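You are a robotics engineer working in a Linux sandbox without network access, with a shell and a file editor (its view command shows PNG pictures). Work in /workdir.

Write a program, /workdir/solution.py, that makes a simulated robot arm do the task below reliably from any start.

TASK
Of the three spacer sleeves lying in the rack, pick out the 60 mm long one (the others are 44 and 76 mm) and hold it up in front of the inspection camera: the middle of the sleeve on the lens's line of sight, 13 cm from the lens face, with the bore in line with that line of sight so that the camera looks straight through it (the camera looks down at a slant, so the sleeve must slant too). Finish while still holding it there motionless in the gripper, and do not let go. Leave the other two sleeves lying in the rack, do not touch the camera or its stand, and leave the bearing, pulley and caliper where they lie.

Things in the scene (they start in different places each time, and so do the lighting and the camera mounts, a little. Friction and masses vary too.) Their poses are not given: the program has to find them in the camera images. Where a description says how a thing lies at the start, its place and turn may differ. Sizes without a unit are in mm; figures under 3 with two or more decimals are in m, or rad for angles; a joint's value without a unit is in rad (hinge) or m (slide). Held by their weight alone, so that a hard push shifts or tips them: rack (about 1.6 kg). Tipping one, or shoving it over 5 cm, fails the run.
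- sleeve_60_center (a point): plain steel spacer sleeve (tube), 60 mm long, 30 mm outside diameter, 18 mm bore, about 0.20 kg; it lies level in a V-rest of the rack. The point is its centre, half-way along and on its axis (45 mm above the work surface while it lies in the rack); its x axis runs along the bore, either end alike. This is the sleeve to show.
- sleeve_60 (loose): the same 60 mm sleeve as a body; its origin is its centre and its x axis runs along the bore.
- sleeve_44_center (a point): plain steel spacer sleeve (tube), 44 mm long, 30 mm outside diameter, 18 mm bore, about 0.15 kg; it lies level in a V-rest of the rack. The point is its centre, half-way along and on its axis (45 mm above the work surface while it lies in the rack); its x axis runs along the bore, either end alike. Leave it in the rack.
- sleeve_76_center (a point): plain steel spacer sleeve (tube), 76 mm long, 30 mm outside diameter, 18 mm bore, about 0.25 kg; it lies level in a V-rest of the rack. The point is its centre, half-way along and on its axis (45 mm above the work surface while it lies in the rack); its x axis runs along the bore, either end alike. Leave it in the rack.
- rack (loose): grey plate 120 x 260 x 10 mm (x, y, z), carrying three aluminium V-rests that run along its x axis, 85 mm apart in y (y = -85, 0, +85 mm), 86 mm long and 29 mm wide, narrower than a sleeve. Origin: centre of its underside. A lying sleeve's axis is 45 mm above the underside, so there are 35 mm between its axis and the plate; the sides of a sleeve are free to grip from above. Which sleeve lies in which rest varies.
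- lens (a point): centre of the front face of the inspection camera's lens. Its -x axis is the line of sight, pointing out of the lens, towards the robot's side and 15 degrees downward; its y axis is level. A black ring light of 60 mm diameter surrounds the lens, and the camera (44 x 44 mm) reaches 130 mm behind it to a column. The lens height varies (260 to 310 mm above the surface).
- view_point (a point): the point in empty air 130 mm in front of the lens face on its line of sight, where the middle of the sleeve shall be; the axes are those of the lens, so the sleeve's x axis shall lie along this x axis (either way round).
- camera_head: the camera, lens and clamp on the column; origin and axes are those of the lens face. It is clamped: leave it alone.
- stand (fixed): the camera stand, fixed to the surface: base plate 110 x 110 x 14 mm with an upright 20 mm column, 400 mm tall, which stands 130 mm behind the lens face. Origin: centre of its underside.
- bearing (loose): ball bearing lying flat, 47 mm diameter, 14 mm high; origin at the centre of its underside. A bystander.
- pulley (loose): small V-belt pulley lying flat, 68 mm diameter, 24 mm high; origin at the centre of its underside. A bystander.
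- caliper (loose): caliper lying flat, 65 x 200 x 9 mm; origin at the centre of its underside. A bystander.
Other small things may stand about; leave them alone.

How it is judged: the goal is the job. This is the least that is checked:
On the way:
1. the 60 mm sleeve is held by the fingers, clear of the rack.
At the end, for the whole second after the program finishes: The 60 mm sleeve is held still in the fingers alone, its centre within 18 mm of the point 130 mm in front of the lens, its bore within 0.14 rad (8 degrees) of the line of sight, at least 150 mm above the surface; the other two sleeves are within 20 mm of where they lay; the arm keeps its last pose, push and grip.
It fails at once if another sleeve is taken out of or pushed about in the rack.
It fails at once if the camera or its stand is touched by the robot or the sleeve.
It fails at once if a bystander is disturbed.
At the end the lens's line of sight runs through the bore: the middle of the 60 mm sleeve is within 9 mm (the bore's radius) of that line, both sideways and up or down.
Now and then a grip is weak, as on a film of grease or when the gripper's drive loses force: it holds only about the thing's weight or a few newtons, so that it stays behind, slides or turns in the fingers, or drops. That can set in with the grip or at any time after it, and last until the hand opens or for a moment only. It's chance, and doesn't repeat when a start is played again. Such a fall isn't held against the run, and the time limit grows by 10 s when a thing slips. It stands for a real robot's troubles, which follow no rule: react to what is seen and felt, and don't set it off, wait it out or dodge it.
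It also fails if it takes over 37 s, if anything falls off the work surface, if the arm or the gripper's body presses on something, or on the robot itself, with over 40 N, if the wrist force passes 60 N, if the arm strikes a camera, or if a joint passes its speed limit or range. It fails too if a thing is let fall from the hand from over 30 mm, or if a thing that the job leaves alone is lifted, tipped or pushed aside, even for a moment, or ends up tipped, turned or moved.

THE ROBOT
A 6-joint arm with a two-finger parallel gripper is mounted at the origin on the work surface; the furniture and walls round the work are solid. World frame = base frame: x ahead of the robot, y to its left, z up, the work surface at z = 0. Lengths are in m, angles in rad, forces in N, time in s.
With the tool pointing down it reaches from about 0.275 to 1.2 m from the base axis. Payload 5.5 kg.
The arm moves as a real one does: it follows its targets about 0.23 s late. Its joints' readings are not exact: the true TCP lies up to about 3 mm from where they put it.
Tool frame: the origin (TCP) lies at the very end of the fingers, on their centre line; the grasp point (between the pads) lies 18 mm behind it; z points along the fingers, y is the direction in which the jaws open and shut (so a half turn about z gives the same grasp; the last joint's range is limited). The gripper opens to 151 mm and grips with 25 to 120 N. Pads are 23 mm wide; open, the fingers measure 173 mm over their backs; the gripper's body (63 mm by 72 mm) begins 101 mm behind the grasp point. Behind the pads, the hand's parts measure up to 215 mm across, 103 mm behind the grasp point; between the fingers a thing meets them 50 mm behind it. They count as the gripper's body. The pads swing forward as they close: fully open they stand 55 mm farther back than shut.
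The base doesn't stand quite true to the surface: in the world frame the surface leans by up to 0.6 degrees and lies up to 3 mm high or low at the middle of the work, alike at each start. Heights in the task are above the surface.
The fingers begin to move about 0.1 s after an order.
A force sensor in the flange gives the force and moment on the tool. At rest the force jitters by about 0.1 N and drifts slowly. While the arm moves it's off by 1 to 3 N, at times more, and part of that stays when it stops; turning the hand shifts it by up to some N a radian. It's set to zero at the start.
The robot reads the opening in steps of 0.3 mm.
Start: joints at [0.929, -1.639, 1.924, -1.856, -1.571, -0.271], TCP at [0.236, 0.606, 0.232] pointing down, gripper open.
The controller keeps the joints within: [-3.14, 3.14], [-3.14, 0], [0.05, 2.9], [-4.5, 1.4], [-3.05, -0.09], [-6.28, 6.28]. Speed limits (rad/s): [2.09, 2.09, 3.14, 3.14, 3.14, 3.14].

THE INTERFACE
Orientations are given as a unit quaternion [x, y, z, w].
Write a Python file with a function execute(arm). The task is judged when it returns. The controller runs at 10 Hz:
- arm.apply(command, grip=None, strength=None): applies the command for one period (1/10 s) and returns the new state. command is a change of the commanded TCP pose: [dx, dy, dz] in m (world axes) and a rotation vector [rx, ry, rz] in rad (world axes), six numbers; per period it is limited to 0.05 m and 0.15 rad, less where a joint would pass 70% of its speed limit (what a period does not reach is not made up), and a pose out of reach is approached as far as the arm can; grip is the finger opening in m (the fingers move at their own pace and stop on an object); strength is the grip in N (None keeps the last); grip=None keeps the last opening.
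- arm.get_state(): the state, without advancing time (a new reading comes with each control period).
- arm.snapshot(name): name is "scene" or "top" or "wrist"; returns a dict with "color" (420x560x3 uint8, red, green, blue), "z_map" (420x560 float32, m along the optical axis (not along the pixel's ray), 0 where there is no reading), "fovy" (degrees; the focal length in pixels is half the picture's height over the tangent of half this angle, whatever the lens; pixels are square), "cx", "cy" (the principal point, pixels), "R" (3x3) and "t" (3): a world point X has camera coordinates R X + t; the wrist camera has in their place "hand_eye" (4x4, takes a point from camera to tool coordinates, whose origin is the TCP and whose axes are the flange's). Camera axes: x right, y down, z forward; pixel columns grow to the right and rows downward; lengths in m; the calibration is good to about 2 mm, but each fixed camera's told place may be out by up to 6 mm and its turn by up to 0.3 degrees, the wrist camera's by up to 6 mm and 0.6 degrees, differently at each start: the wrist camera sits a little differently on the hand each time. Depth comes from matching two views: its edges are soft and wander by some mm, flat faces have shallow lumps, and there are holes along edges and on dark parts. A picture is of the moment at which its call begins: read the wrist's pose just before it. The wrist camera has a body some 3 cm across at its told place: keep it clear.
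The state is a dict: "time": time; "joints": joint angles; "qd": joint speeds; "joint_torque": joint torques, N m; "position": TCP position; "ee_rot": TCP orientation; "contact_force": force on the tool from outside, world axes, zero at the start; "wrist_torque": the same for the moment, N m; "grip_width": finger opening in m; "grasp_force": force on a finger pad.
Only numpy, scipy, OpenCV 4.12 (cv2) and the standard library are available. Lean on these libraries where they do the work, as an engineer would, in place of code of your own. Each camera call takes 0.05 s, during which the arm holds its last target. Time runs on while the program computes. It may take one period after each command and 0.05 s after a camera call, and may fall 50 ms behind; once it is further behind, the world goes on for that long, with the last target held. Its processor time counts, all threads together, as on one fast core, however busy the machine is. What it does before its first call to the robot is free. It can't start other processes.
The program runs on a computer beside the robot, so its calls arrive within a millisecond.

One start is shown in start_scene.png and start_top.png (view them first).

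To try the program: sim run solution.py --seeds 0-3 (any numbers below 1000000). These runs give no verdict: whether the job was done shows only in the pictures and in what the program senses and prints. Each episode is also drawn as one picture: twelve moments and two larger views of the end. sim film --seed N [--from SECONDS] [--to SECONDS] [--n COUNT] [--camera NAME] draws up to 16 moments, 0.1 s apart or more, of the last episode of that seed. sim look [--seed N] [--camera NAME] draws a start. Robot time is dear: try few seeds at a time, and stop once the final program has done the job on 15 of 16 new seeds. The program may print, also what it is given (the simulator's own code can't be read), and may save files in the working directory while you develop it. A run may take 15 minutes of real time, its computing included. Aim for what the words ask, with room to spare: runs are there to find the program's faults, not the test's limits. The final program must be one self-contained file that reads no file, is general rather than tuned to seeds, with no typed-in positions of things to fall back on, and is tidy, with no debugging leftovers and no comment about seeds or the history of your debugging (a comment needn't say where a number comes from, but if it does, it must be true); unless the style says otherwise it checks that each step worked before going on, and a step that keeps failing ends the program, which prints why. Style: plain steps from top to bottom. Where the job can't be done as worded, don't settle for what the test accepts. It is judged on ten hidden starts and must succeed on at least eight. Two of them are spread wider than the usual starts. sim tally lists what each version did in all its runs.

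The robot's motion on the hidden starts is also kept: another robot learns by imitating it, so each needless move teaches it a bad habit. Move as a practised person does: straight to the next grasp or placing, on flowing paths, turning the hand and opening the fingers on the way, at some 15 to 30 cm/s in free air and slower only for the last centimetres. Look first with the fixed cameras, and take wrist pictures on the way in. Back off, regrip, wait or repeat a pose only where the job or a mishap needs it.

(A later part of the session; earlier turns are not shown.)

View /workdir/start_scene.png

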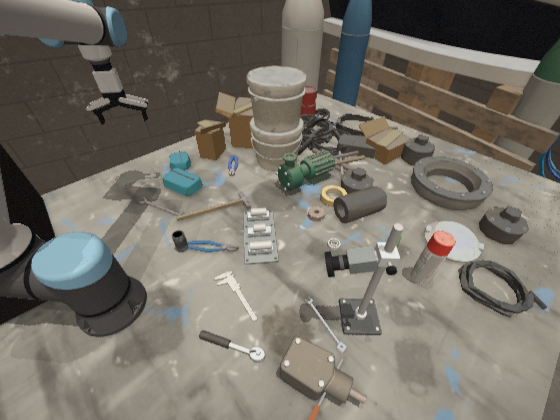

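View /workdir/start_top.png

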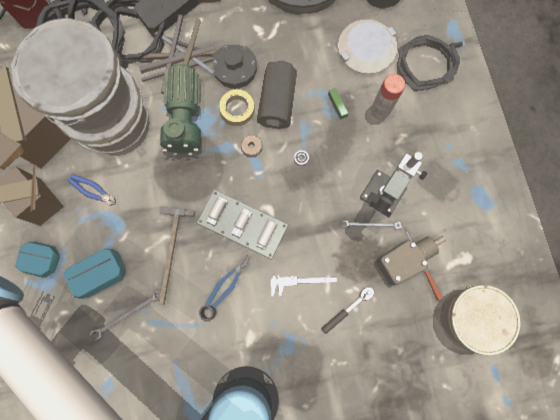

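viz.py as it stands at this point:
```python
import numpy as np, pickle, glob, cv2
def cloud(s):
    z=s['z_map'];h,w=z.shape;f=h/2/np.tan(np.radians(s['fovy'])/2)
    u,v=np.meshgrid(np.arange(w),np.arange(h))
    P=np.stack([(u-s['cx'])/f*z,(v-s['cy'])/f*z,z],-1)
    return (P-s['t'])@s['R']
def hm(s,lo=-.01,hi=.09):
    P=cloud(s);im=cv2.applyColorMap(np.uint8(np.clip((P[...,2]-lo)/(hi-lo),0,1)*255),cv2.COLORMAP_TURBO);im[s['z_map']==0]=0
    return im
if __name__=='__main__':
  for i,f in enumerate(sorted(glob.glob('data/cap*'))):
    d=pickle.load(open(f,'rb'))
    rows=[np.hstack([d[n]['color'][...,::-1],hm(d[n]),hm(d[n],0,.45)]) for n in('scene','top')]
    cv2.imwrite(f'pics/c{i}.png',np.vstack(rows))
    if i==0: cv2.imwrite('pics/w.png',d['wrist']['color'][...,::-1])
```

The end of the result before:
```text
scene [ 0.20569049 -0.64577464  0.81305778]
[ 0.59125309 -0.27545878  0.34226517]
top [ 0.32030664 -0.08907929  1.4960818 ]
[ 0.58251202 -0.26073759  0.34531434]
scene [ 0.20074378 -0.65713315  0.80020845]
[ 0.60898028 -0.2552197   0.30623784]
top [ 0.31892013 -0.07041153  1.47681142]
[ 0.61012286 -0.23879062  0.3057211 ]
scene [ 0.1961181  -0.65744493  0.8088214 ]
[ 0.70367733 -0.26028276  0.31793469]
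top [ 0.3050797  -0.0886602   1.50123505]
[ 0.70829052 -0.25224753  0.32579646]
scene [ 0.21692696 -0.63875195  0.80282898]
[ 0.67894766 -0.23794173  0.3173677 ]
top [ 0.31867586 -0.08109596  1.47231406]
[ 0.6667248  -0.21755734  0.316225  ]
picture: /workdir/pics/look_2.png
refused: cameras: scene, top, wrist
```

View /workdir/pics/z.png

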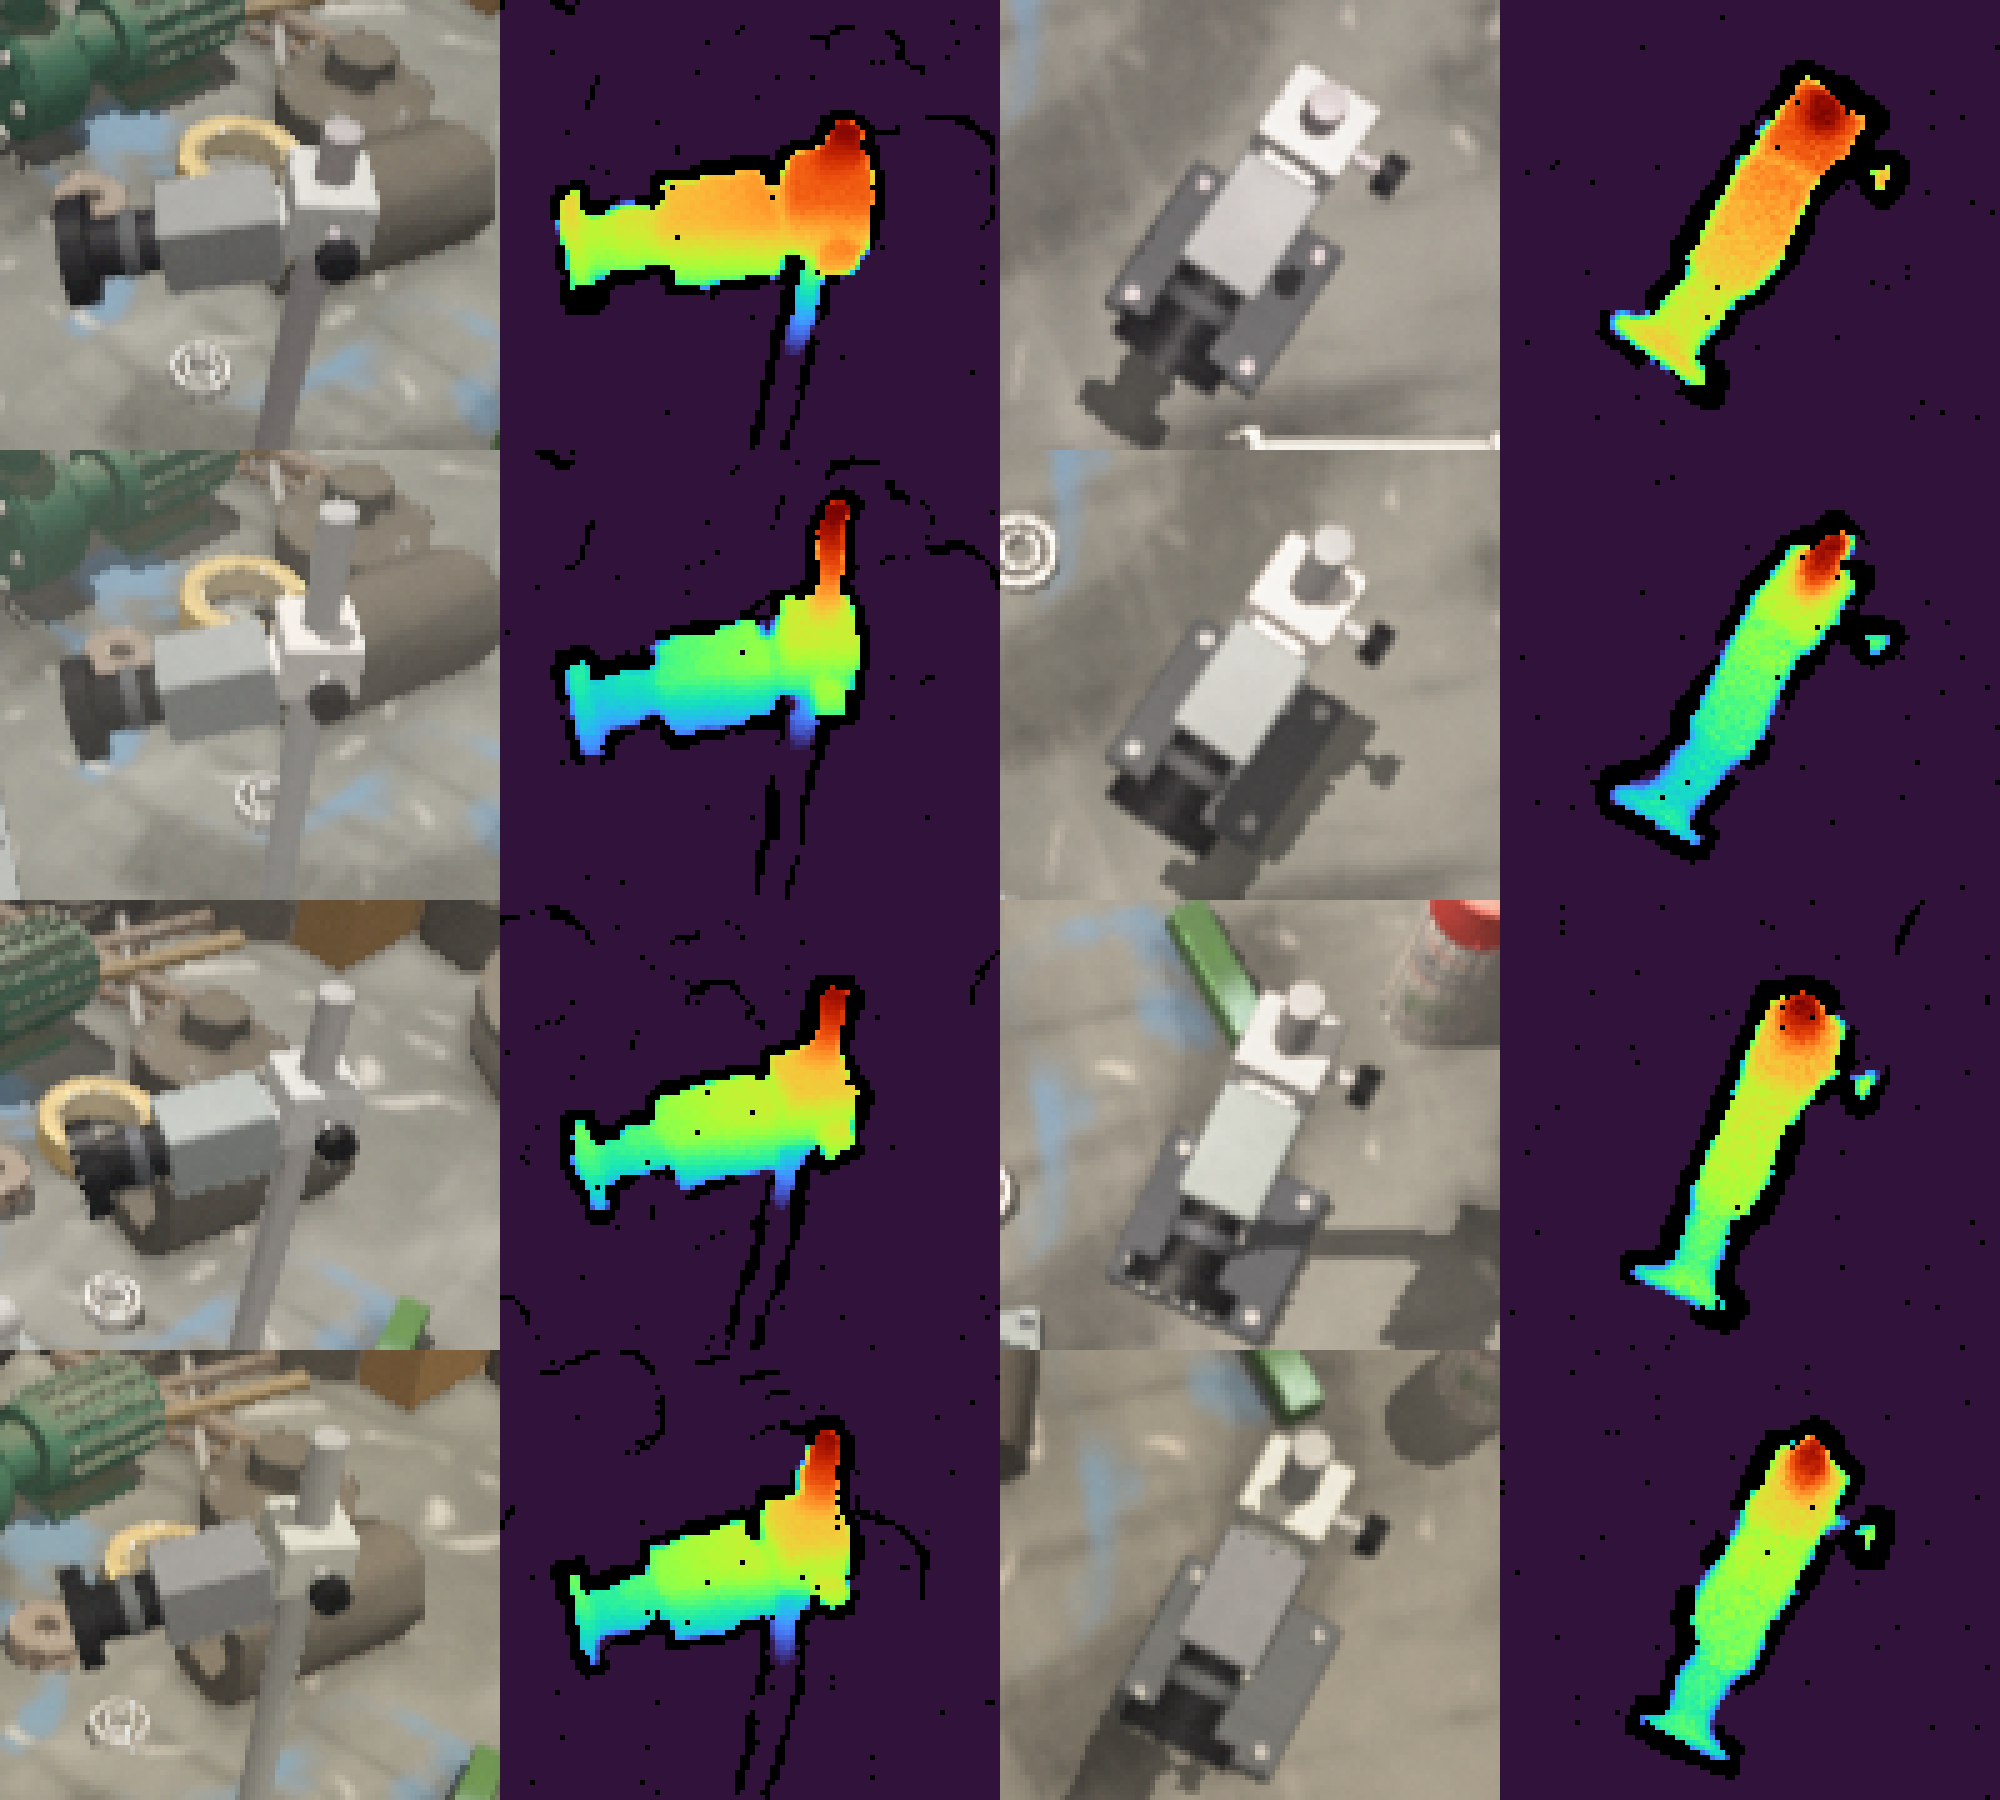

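```bash
cd /workdir; cat > survey.py <<'E'
import numpy as np, pickle, cv2
from scipy.spatial.transform import Rotation as Ro
def cloud(s):
    z=s['z_map'];h,w=z.shape;f=h/2/np.tan(np.radians(s['fovy'])/2)
    u,v=np.meshgrid(np.arange(w),np.arange(h))
    P=np.stack([(u-s['cx'])/f*z,(v-s['cy'])/f*z,z],-1)
    return (P-s['t'])@s['R']
def execute(arm):
    s=arm.get_state();cur=[s['position'].copy(),Ro.from_quat(s['ee_rot'])]
    log=[];shots=[]
    def go(p,yaw,pitch=0,grip=None,T=1.5,settle=6):
        R=Ro.from_euler('z',yaw)*Ro.from_euler('y',-pitch)*Ro.from_euler('x',np.pi)
        n=int(T*10);dp=np.array(p)-cur[0];dr=(R*cur[1].inv()).as_rotvec()
        u=np.linspace(0,1,n+1);w=np.diff(u*u*(3-2*u))
        for k in list(w)+[0]*settle:
            log.append((arm.apply(np.r_[dp,dr]*k,grip=grip),np.r_[dp,dr]*k))
        cur[:]=[np.array(p),R]
    def shot(tag,n='wrist'):
        shots.append((tag,arm.get_state(),arm.snapshot(n)))
    shot('top','top');shot('scene','scene');shot('open')
    P=cloud(shots[0][2])
    m=(P[...,2]>.23)&(P[...,2]<.42)&(P[...,0]>.4)&(P[...,0]<.95)&(P[...,1]<-.1)&(P[...,1]>-.5)&(shots[0][2]['z_map']>0)
    h=np.median(P[m],0)
    go([.45,.2,.25],.5,grip=.07,T=2.5);shot('r0')
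    go([.55,.05,.2],.3);shot('r1')
    go([.55,.05,.12],.3);shot('r2')
    go([.55,.05,.12],.3,grip=.03,T=.5);shot('r3')
    go([.55,.05,.12],.3,grip=.0,T=.5);shot('r4')
    go([.5,-.1,.48],-.5,T=2.5,grip=.15)
    go([h[0]-.03,h[1],.45],-.5);shot('h0')
    go([h[0]-.05,h[1]-.08,.42],1.07,.5,T=2.5);shot('h1')
    go([h[0]-.1,h[1]+.1,.42],-.5,.7,T=2.5);shot('h2')
    go([h[0]-.16,h[1]+.1,.33],-.5,.9,T=1.5);shot('h3')
    pickle.dump((shots,log),open('/workdir/data/survey.pkl','wb'))
E
sim run survey.py --seeds 0; cat > z2.py <<'E'
from viz import *
shots,log=pickle.load(open('data/survey.pkl','rb'))
ims=[];ds=[]
for t,st,s in shots[3:]:
    ims.append(s['color'][...,::-1]);z=s['z_map']
    d=cv2.applyColorMap(np.uint8(np.clip((z-.12)/.35,0,1)*255),cv2.COLORMAP_TURBO);d[z==0]=0;ds.append(d)
    print(t,st['position'],st['grip_width'])
for n,a in(('s',ims),('sd',ds)): cv2.imwrite(f'pics/{n}.png',np.vstack([np.hstack(a[i:i+3]) for i in(0,3,6)]))
for st,c in log[:40]: print(round(st['time'],2),st['position'].round(4),c[:3].round(4),round(st['grip_width'],4),st['contact_force'].round(1))
E
python3 z2.py
```

View /workdir/pics/s.png

View /workdir/pics/sd.png

```text
seed 0: ran (24.9 s)
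  peaks (forces smoothed over 0.04 s; joint_speed as a share of its limit): {'wrist_N': 0.7, 'joint_speed': 0.52}
seed 0 drawn, picture: /workdir/pics/film_5_0.png
1 run
r0 [0.44994432 0.20012449 0.25000033] 0.07013100000000001
r1 [0.54992487 0.05012286 0.20003941] 0.07013100000000001
r2 [0.54999965 0.05000735 0.12006893] 0.07013100000000001
r3 [0.55000242 0.05001297 0.12000853] 0.029973000000000003
r4 [0.54999896 0.05001002 0.12000433] 0.0
h0 [ 0.57550634 -0.2384299   0.45001383] 0.14986500000000003
h1 [ 0.55556231 -0.31850918  0.42000427] 0.14986500000000003
h2 [ 0.50558231 -0.13855812  0.41998955] 0.14986500000000003
h3 [ 0.44779382 -0.13834374  0.33004814] 0.14986500000000003
0.25 [0.2356 0.6057 0.232 ] [ 0.001  -0.0019  0.0001] 0.1507 [-0.2 -0.1 -0. ]
0.35 [0.2361 0.6048 0.232 ] [ 0.0029 -0.0055  0.0002] 0.1408 [-0.2  1.1  0.3]
0.45 [0.2376 0.602  0.2322] [ 0.0046 -0.0088  0.0004] 0.1269 [-0.   0.6  0.4]
0.55 [0.2405 0.5967 0.2324] [ 0.0062 -0.0117  0.0005] 0.1097 [-0.5  0.8 -1. ]
0.65 [0.2449 0.5884 0.2328] [ 0.0076 -0.0144  0.0006] 0.0896 [-0.4  1.7  0.1]
0.75 [0.2509 0.5774 0.2334] [ 0.0088 -0.0167  0.0007] 0.0725 [-1.1  0.1  0.6]
0.85 [0.2582 0.5637 0.234 ] [ 0.0099 -0.0187  0.0008] 0.0701 [ 0.5 -0.5  0.2]
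0.95 [0.2669 0.5478 0.2348] [ 0.0108 -0.0204  0.0009] 0.0701 [ 0.1 -0.6 -0.6]
1.05 [0.2766 0.5297 0.2357] [ 0.0115 -0.0218  0.001 ] 0.0701 [0.8 0.4 0.2]
1.15 [0.2873 0.5099 0.2366] [ 0.0121 -0.0229  0.001 ] 0.0701 [ 2.   0.2 -0.2]
1.25 [0.2987 0.4887 0.2376] [ 0.0125 -0.0237  0.0011] 0.0701 [ 1.3  0.  -0.1]
1.35 [0.3107 0.4663 0.2386] [ 0.0128 -0.0242  0.0011] 0.0701 [ 1.7  0.5 -1.6]
1.45 [0.3231 0.443  0.2396] [ 0.0129 -0.0243  0.0011] 0.0701 [ 2.5 -1.8 -0.1]
1.55 [0.3358 0.4193 0.2407] [ 0.0128 -0.0242  0.0011] 0.0701 [ 2.9 -0.   0.1]
1.65 [0.3485 0.3953 0.2417] [ 0.0125 -0.0237  0.0011] 0.0701 [3.9 0.1 1.1]
1.75 [0.3611 0.3715 0.2427] [ 0.0121 -0.0229  0.001 ] 0.0701 [ 4.2 -0.3 -0.7]
1.85 [0.3735 0.3481 0.2437] [ 0.0115 -0.0218  0.001 ] 0.0701 [ 5.2 -1.6 -0.7]
1.95 [0.3854 0.3253 0.2446] [ 0.0108 -0.0204  0.0009] 0.0701 [ 6.3 -1.9 -0.6]
2.05 [0.3968 0.3036 0.2455] [ 0.0099 -0.0187  0.0008] 0.0701 [ 6.4 -2.3 -0. ]
2.15 [0.4074 0.2833 0.2464] [ 0.0088 -0.0167  0.0007] 0.0701 [ 4.6 -1.8 -0.8]
2.25 [0.4171 0.2645 0.2472] [ 0.0076 -0.0144  0.0006] 0.0701 [ 5.9 -2.8  0.8]
2.35 [0.4258 0.2477 0.2479] [ 0.0062 -0.0117  0.0005] 0.0701 [ 6.  -3.3 -0.3]
2.45 [0.4333 0.2332 0.2486] [ 0.0046 -0.0088  0.0004] 0.0701 [ 5.8 -2.6 -0.4]
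2.55 [0.4394 0.2212 0.2491] [ 0.0029 -0.0055  0.0002] 0.0701 [ 6.1 -3.8 -0.3]
2.65 [0.444  0.2122 0.2495] [ 0.001  -0.0019  0.0001] 0.0701 [ 6.9 -3.9 -0.1]
2.75 [0.447  0.2062 0.2497] [ 0. -0.  0.] 0.0701 [ 6.3 -3.4 -0.6]
2.85 [0.4486 0.2029 0.2499] [ 0. -0.  0.] 0.0701 [ 6.2 -4.2  0.1]
2.95 [0.4494 0.2014 0.2499] [ 0. -0.  0.] 0.0701 [ 6.5 -3.4  0. ]
3.05 [0.4497 0.2006 0.25  ] [ 0. -0.  0.] 0.0701 [ 6.5 -3.6 -0.1]
3.15 [0.4499 0.2003 0.25  ] [ 0. -0.  0.] 0.0701 [ 6.7 -3.5 -0.7]
3.25 [0.4499 0.2001 0.25  ] [ 0. -0.  0.] 0.0701 [ 6.6 -3.6  0. ]
3.4 [0.4501 0.1999 0.25  ] [ 0.0013 -0.0019 -0.0006] 0.0701 [ 6.3 -3.4  0. ]
3.5 [0.4507 0.199  0.2497] [ 0.0036 -0.0054 -0.0018] 0.0701 [ 6.3 -2.7 -0.1]
3.6 [0.4525 0.1963 0.2488] [ 0.0055 -0.0083 -0.0028] 0.0701 [ 5.4 -2.8 -0.6]
3.7 [0.456  0.1912 0.2471] [ 0.0071 -0.0107 -0.0036] 0.0701 [ 5.8 -3.3  0.3]
3.8 [0.4612 0.1836 0.2445] [ 0.0084 -0.0126 -0.0042] 0.0701 [ 6.4 -3.6  0.5]
3.9 [0.4679 0.1737 0.2412] [ 0.0093 -0.0139 -0.0046] 0.0701 [ 6.5 -4.1 -0.9]
4.0 [0.4759 0.162  0.2373] [ 0.0098 -0.0147 -0.0049] 0.0701 [ 5.2 -2.9 -0.2]
4.1 [0.4847 0.1489 0.2329] [ 0.01  -0.015 -0.005] 0.0701 [ 6.8 -4.6  0.1]
4.2 [0.4941 0.1349 0.2283] [ 0.0098 -0.0147 -0.0049] 0.0701 [ 7.4 -4.9  0.9]
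```

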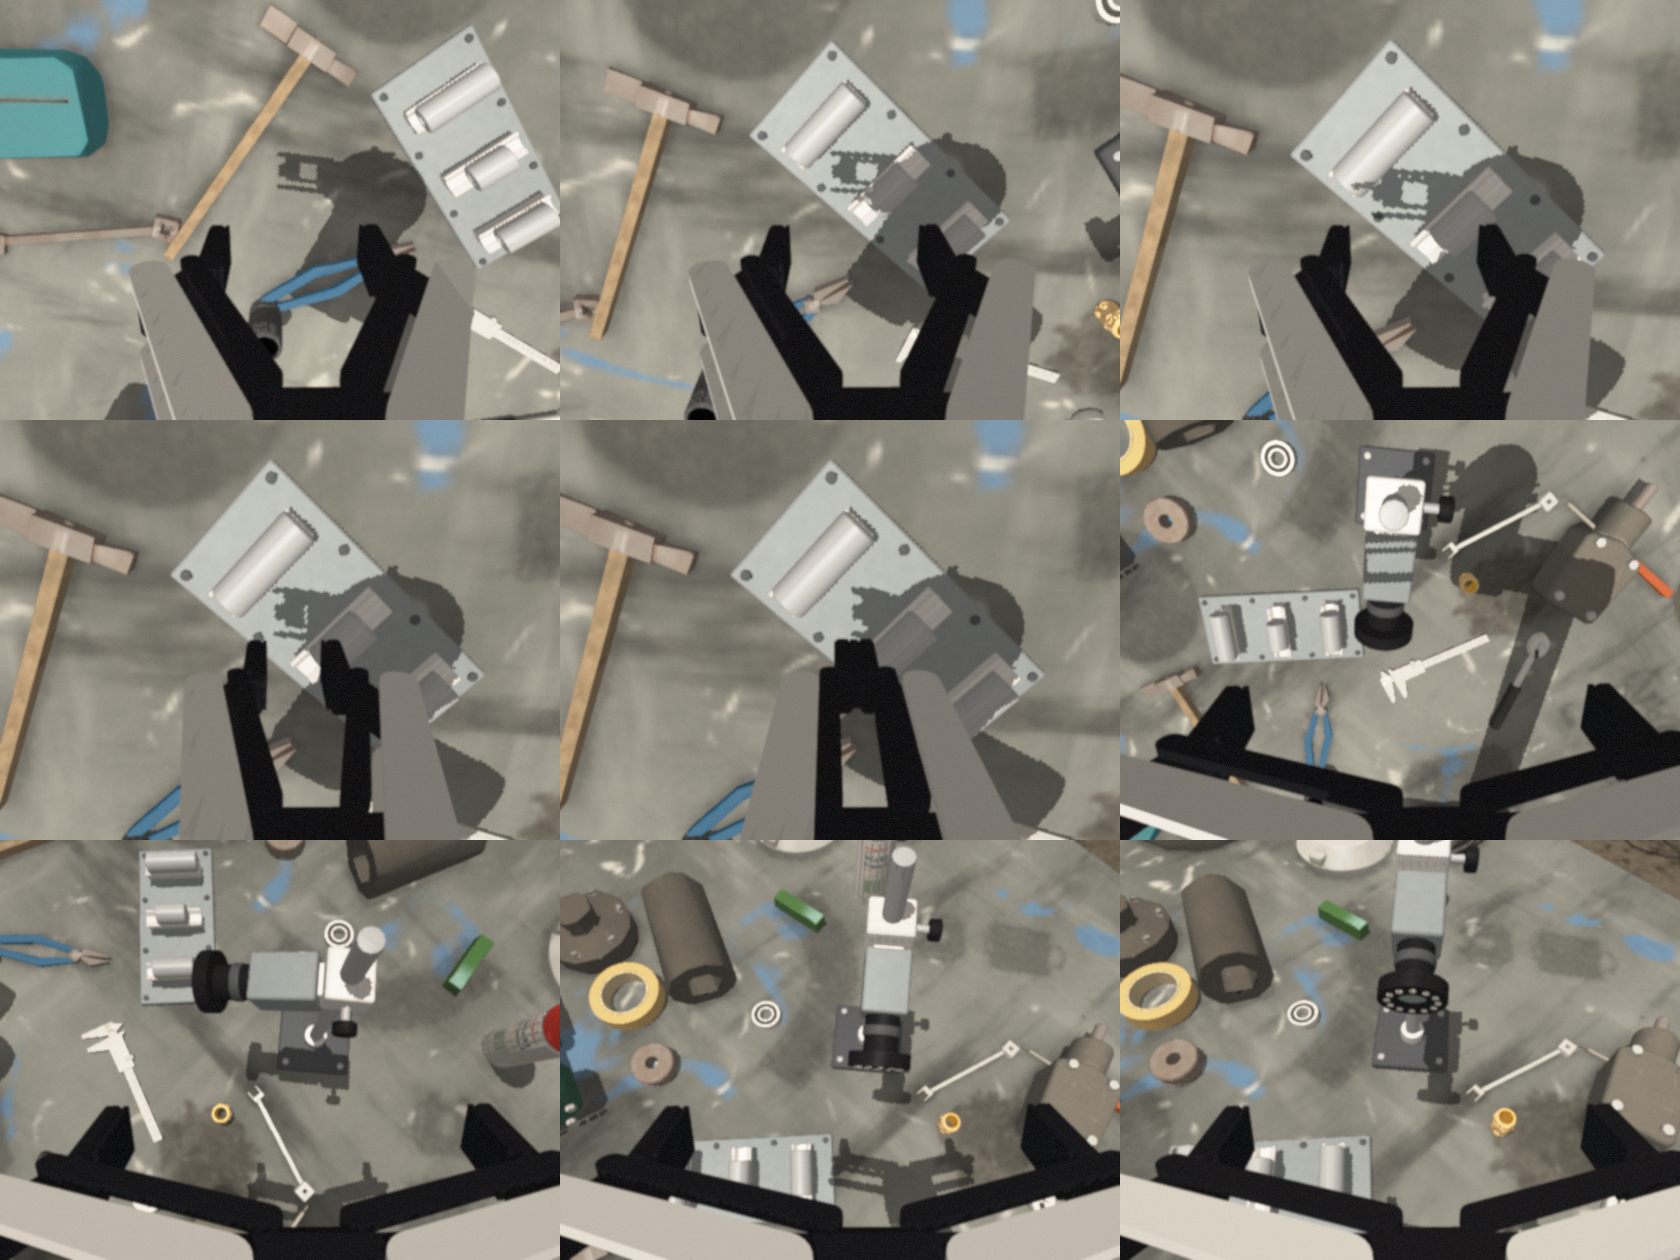

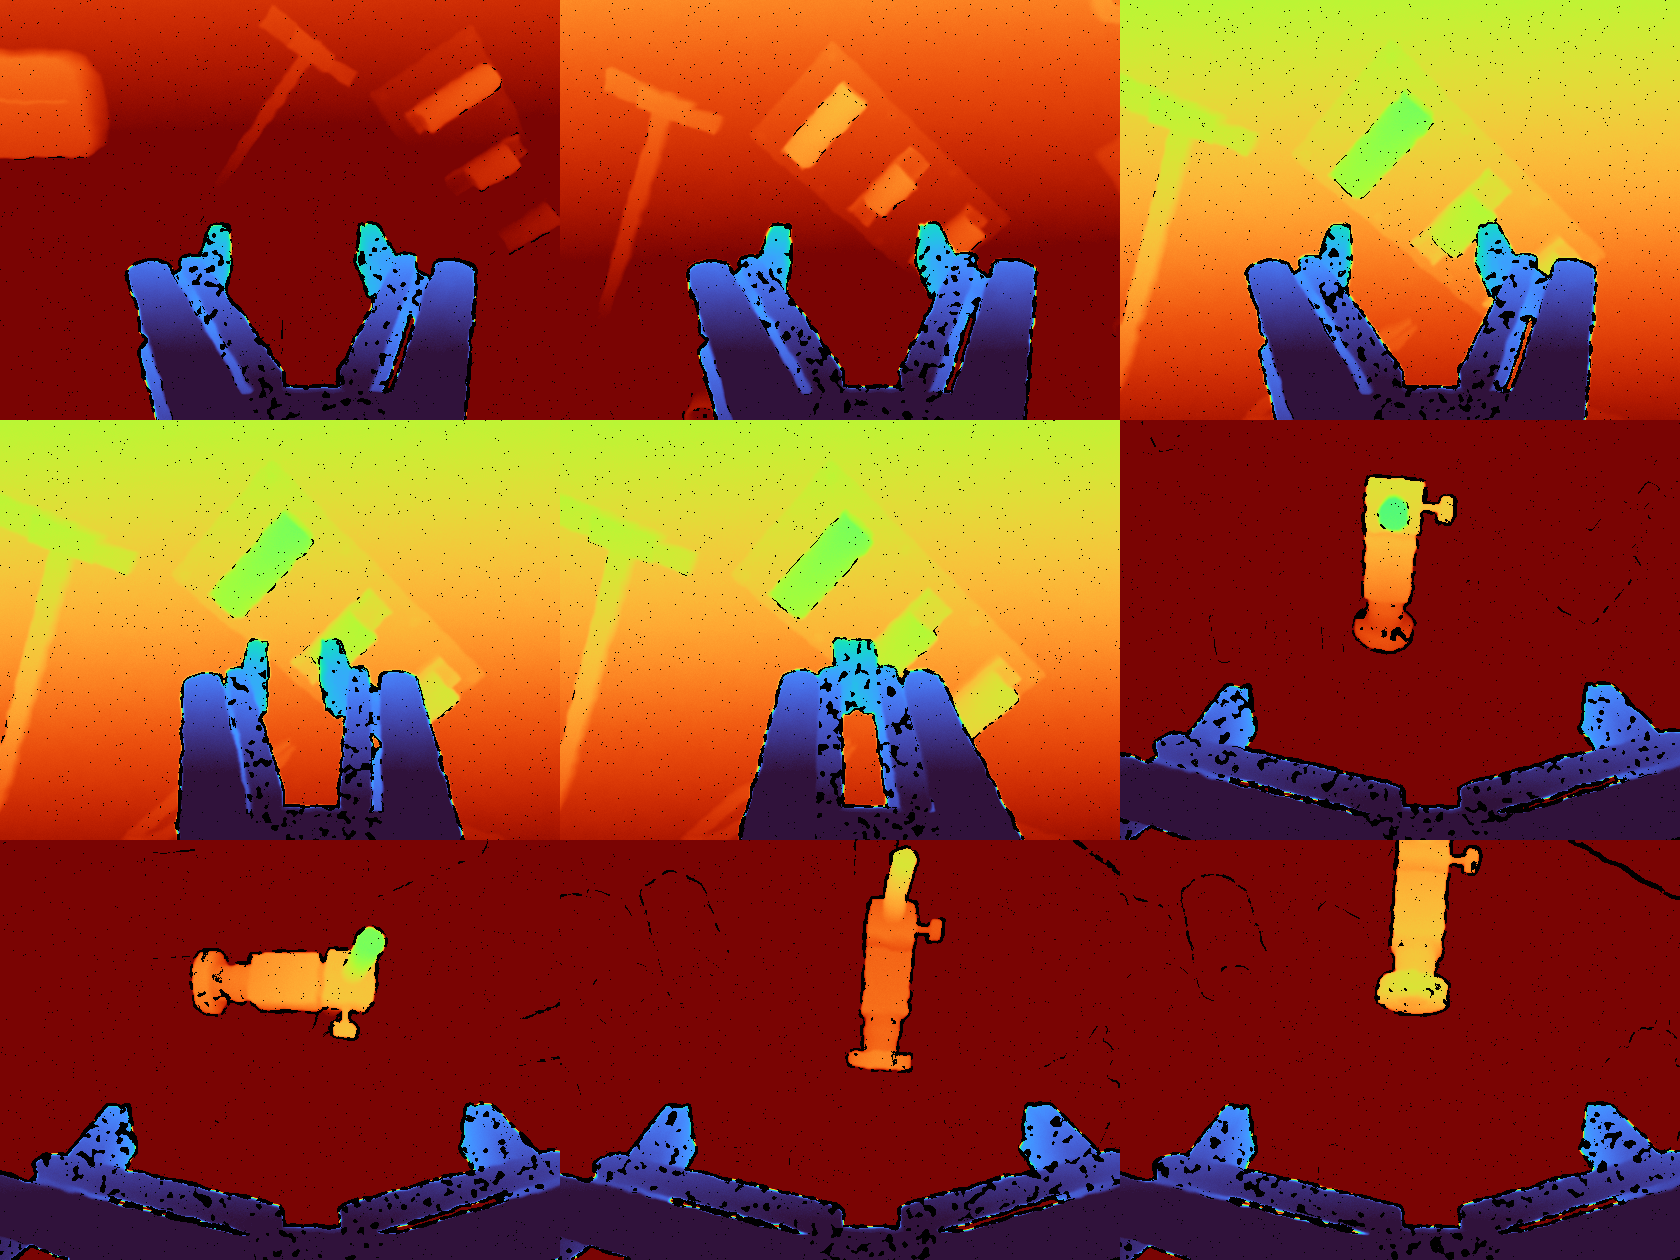

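```bash
cd /workdir; cat > z3.py <<'E'
from viz import *
from scipy.spatial.transform import Rotation as Ro
shots,log=pickle.load(open('data/survey.pkl','rb'))
def fix(st,s):
    if 'hand_eye' in s:
        T=np.eye(4);T[:3,:3]=Ro.from_quat(st['ee_rot']).as_matrix();T[:3,3]=st['position']
        T=np.linalg.inv(T@s['hand_eye']);s=dict(s,R=T[:3,:3],t=T[:3,3])
    return s
if __name__=='__main__':
  out=[]
  for t,st,s in shots:
    s=fix(st,s);P=cloud(s)[s['z_map']>0]
    # table
    Q=P[(abs(P[:,2])<.015)&(abs(P[:,0]-.55)<.35)&(abs(P[:,1])<.45)]
    if len(Q)>1000:
      for th in(.006,.004,.003,.003):
        A=np.c_[Q[:,0]-.55,Q[:,1],np.ones(len(Q))];c=np.linalg.lstsq(A,Q[:,2],rcond=None)[0];r=Q[:,2]-A@c;Q=Q[abs(r)<th*2]
      print(t,np.degrees(c[:2]).round(2),round(c[2]*1e3,1),round(r.std()*1e3,2))
    if t[0]!='h' and t not in('top','scene'):continue
    Q=P[(P[:,2]>.2)&(P[:,2]<.41)&(np.hypot(P[:,0]-.61,P[:,1]+.24)<.13)]
    yaw=-.58;o=np.array([.54,-.2,.27])
    L=(Q-o)@Ro.from_euler('z',yaw).as_matrix()
    im=np.zeros((600,660,3),np.uint8)+30
    for k in range(-20,200,10):cv2.line(im,((k+20)*3,0),((k+20)*3,600),(70,70,70))
    for k in range(0,600,30):cv2.line(im,(0,k),(660,k),(70,70,70))
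    u=np.clip(((L[:,0]+.02)*3000).astype(int),0,659)
    im[np.clip((420-L[:,2]*3000).astype(int),0,599),u]=(0,255,0)
    im2=im[:300]*0+30
    im2[np.clip((150-L[:,1]*3000).astype(int),0,299),u]=cv2.applyColorMap(np.uint8(np.clip((L[:,2]+.03)/.12,0,1)*255)[:,None],cv2.COLORMAP_TURBO)[:,0]
    out.append(np.vstack([im,im2]))
  cv2.imwrite('pics/z.png',np.vstack([np.hstack(out[:3]),np.hstack(out[3:])]))
  c=[cv2.resize(shots[i][2]['color'][y:y+240,x:x+240,::-1],None,fx=4,fy=4,interpolation=cv2.INTER_CUBIC) for i,x,y in((8,160,10),(9,170,30),(10,210,0),(11,180,0))]
  cv2.imwrite('pics/z2.png',np.vstack([np.hstack(c[:2]),np.hstack(c[2:])]))
E
python3 z3.py
```

View /workdir/pics/z.png

View /workdir/pics/z2.png

```text
top [-0.32  0.09] 2.0 2.98
scene [-0.4   0.44] 4.6 2.09
open [-0.97  0.07] -2.9 1.37
r0 [-0.67  0.48] -1.8 1.38
r1 [-0.55  0.59] 0.2 1.1
r2 [-0.56  0.59] 0.4 1.01
r3 [-0.55  0.59] 0.4 0.99
r4 [-0.55  0.59] 0.4 0.99
h0 [-0.11  0.63] 2.9 1.56
h1 [-0.7   0.21] -0.4 1.5
h2 [-0.14  0.58] -2.8 1.44
h3 [-0.15  0.53] -3.9 1.34
```

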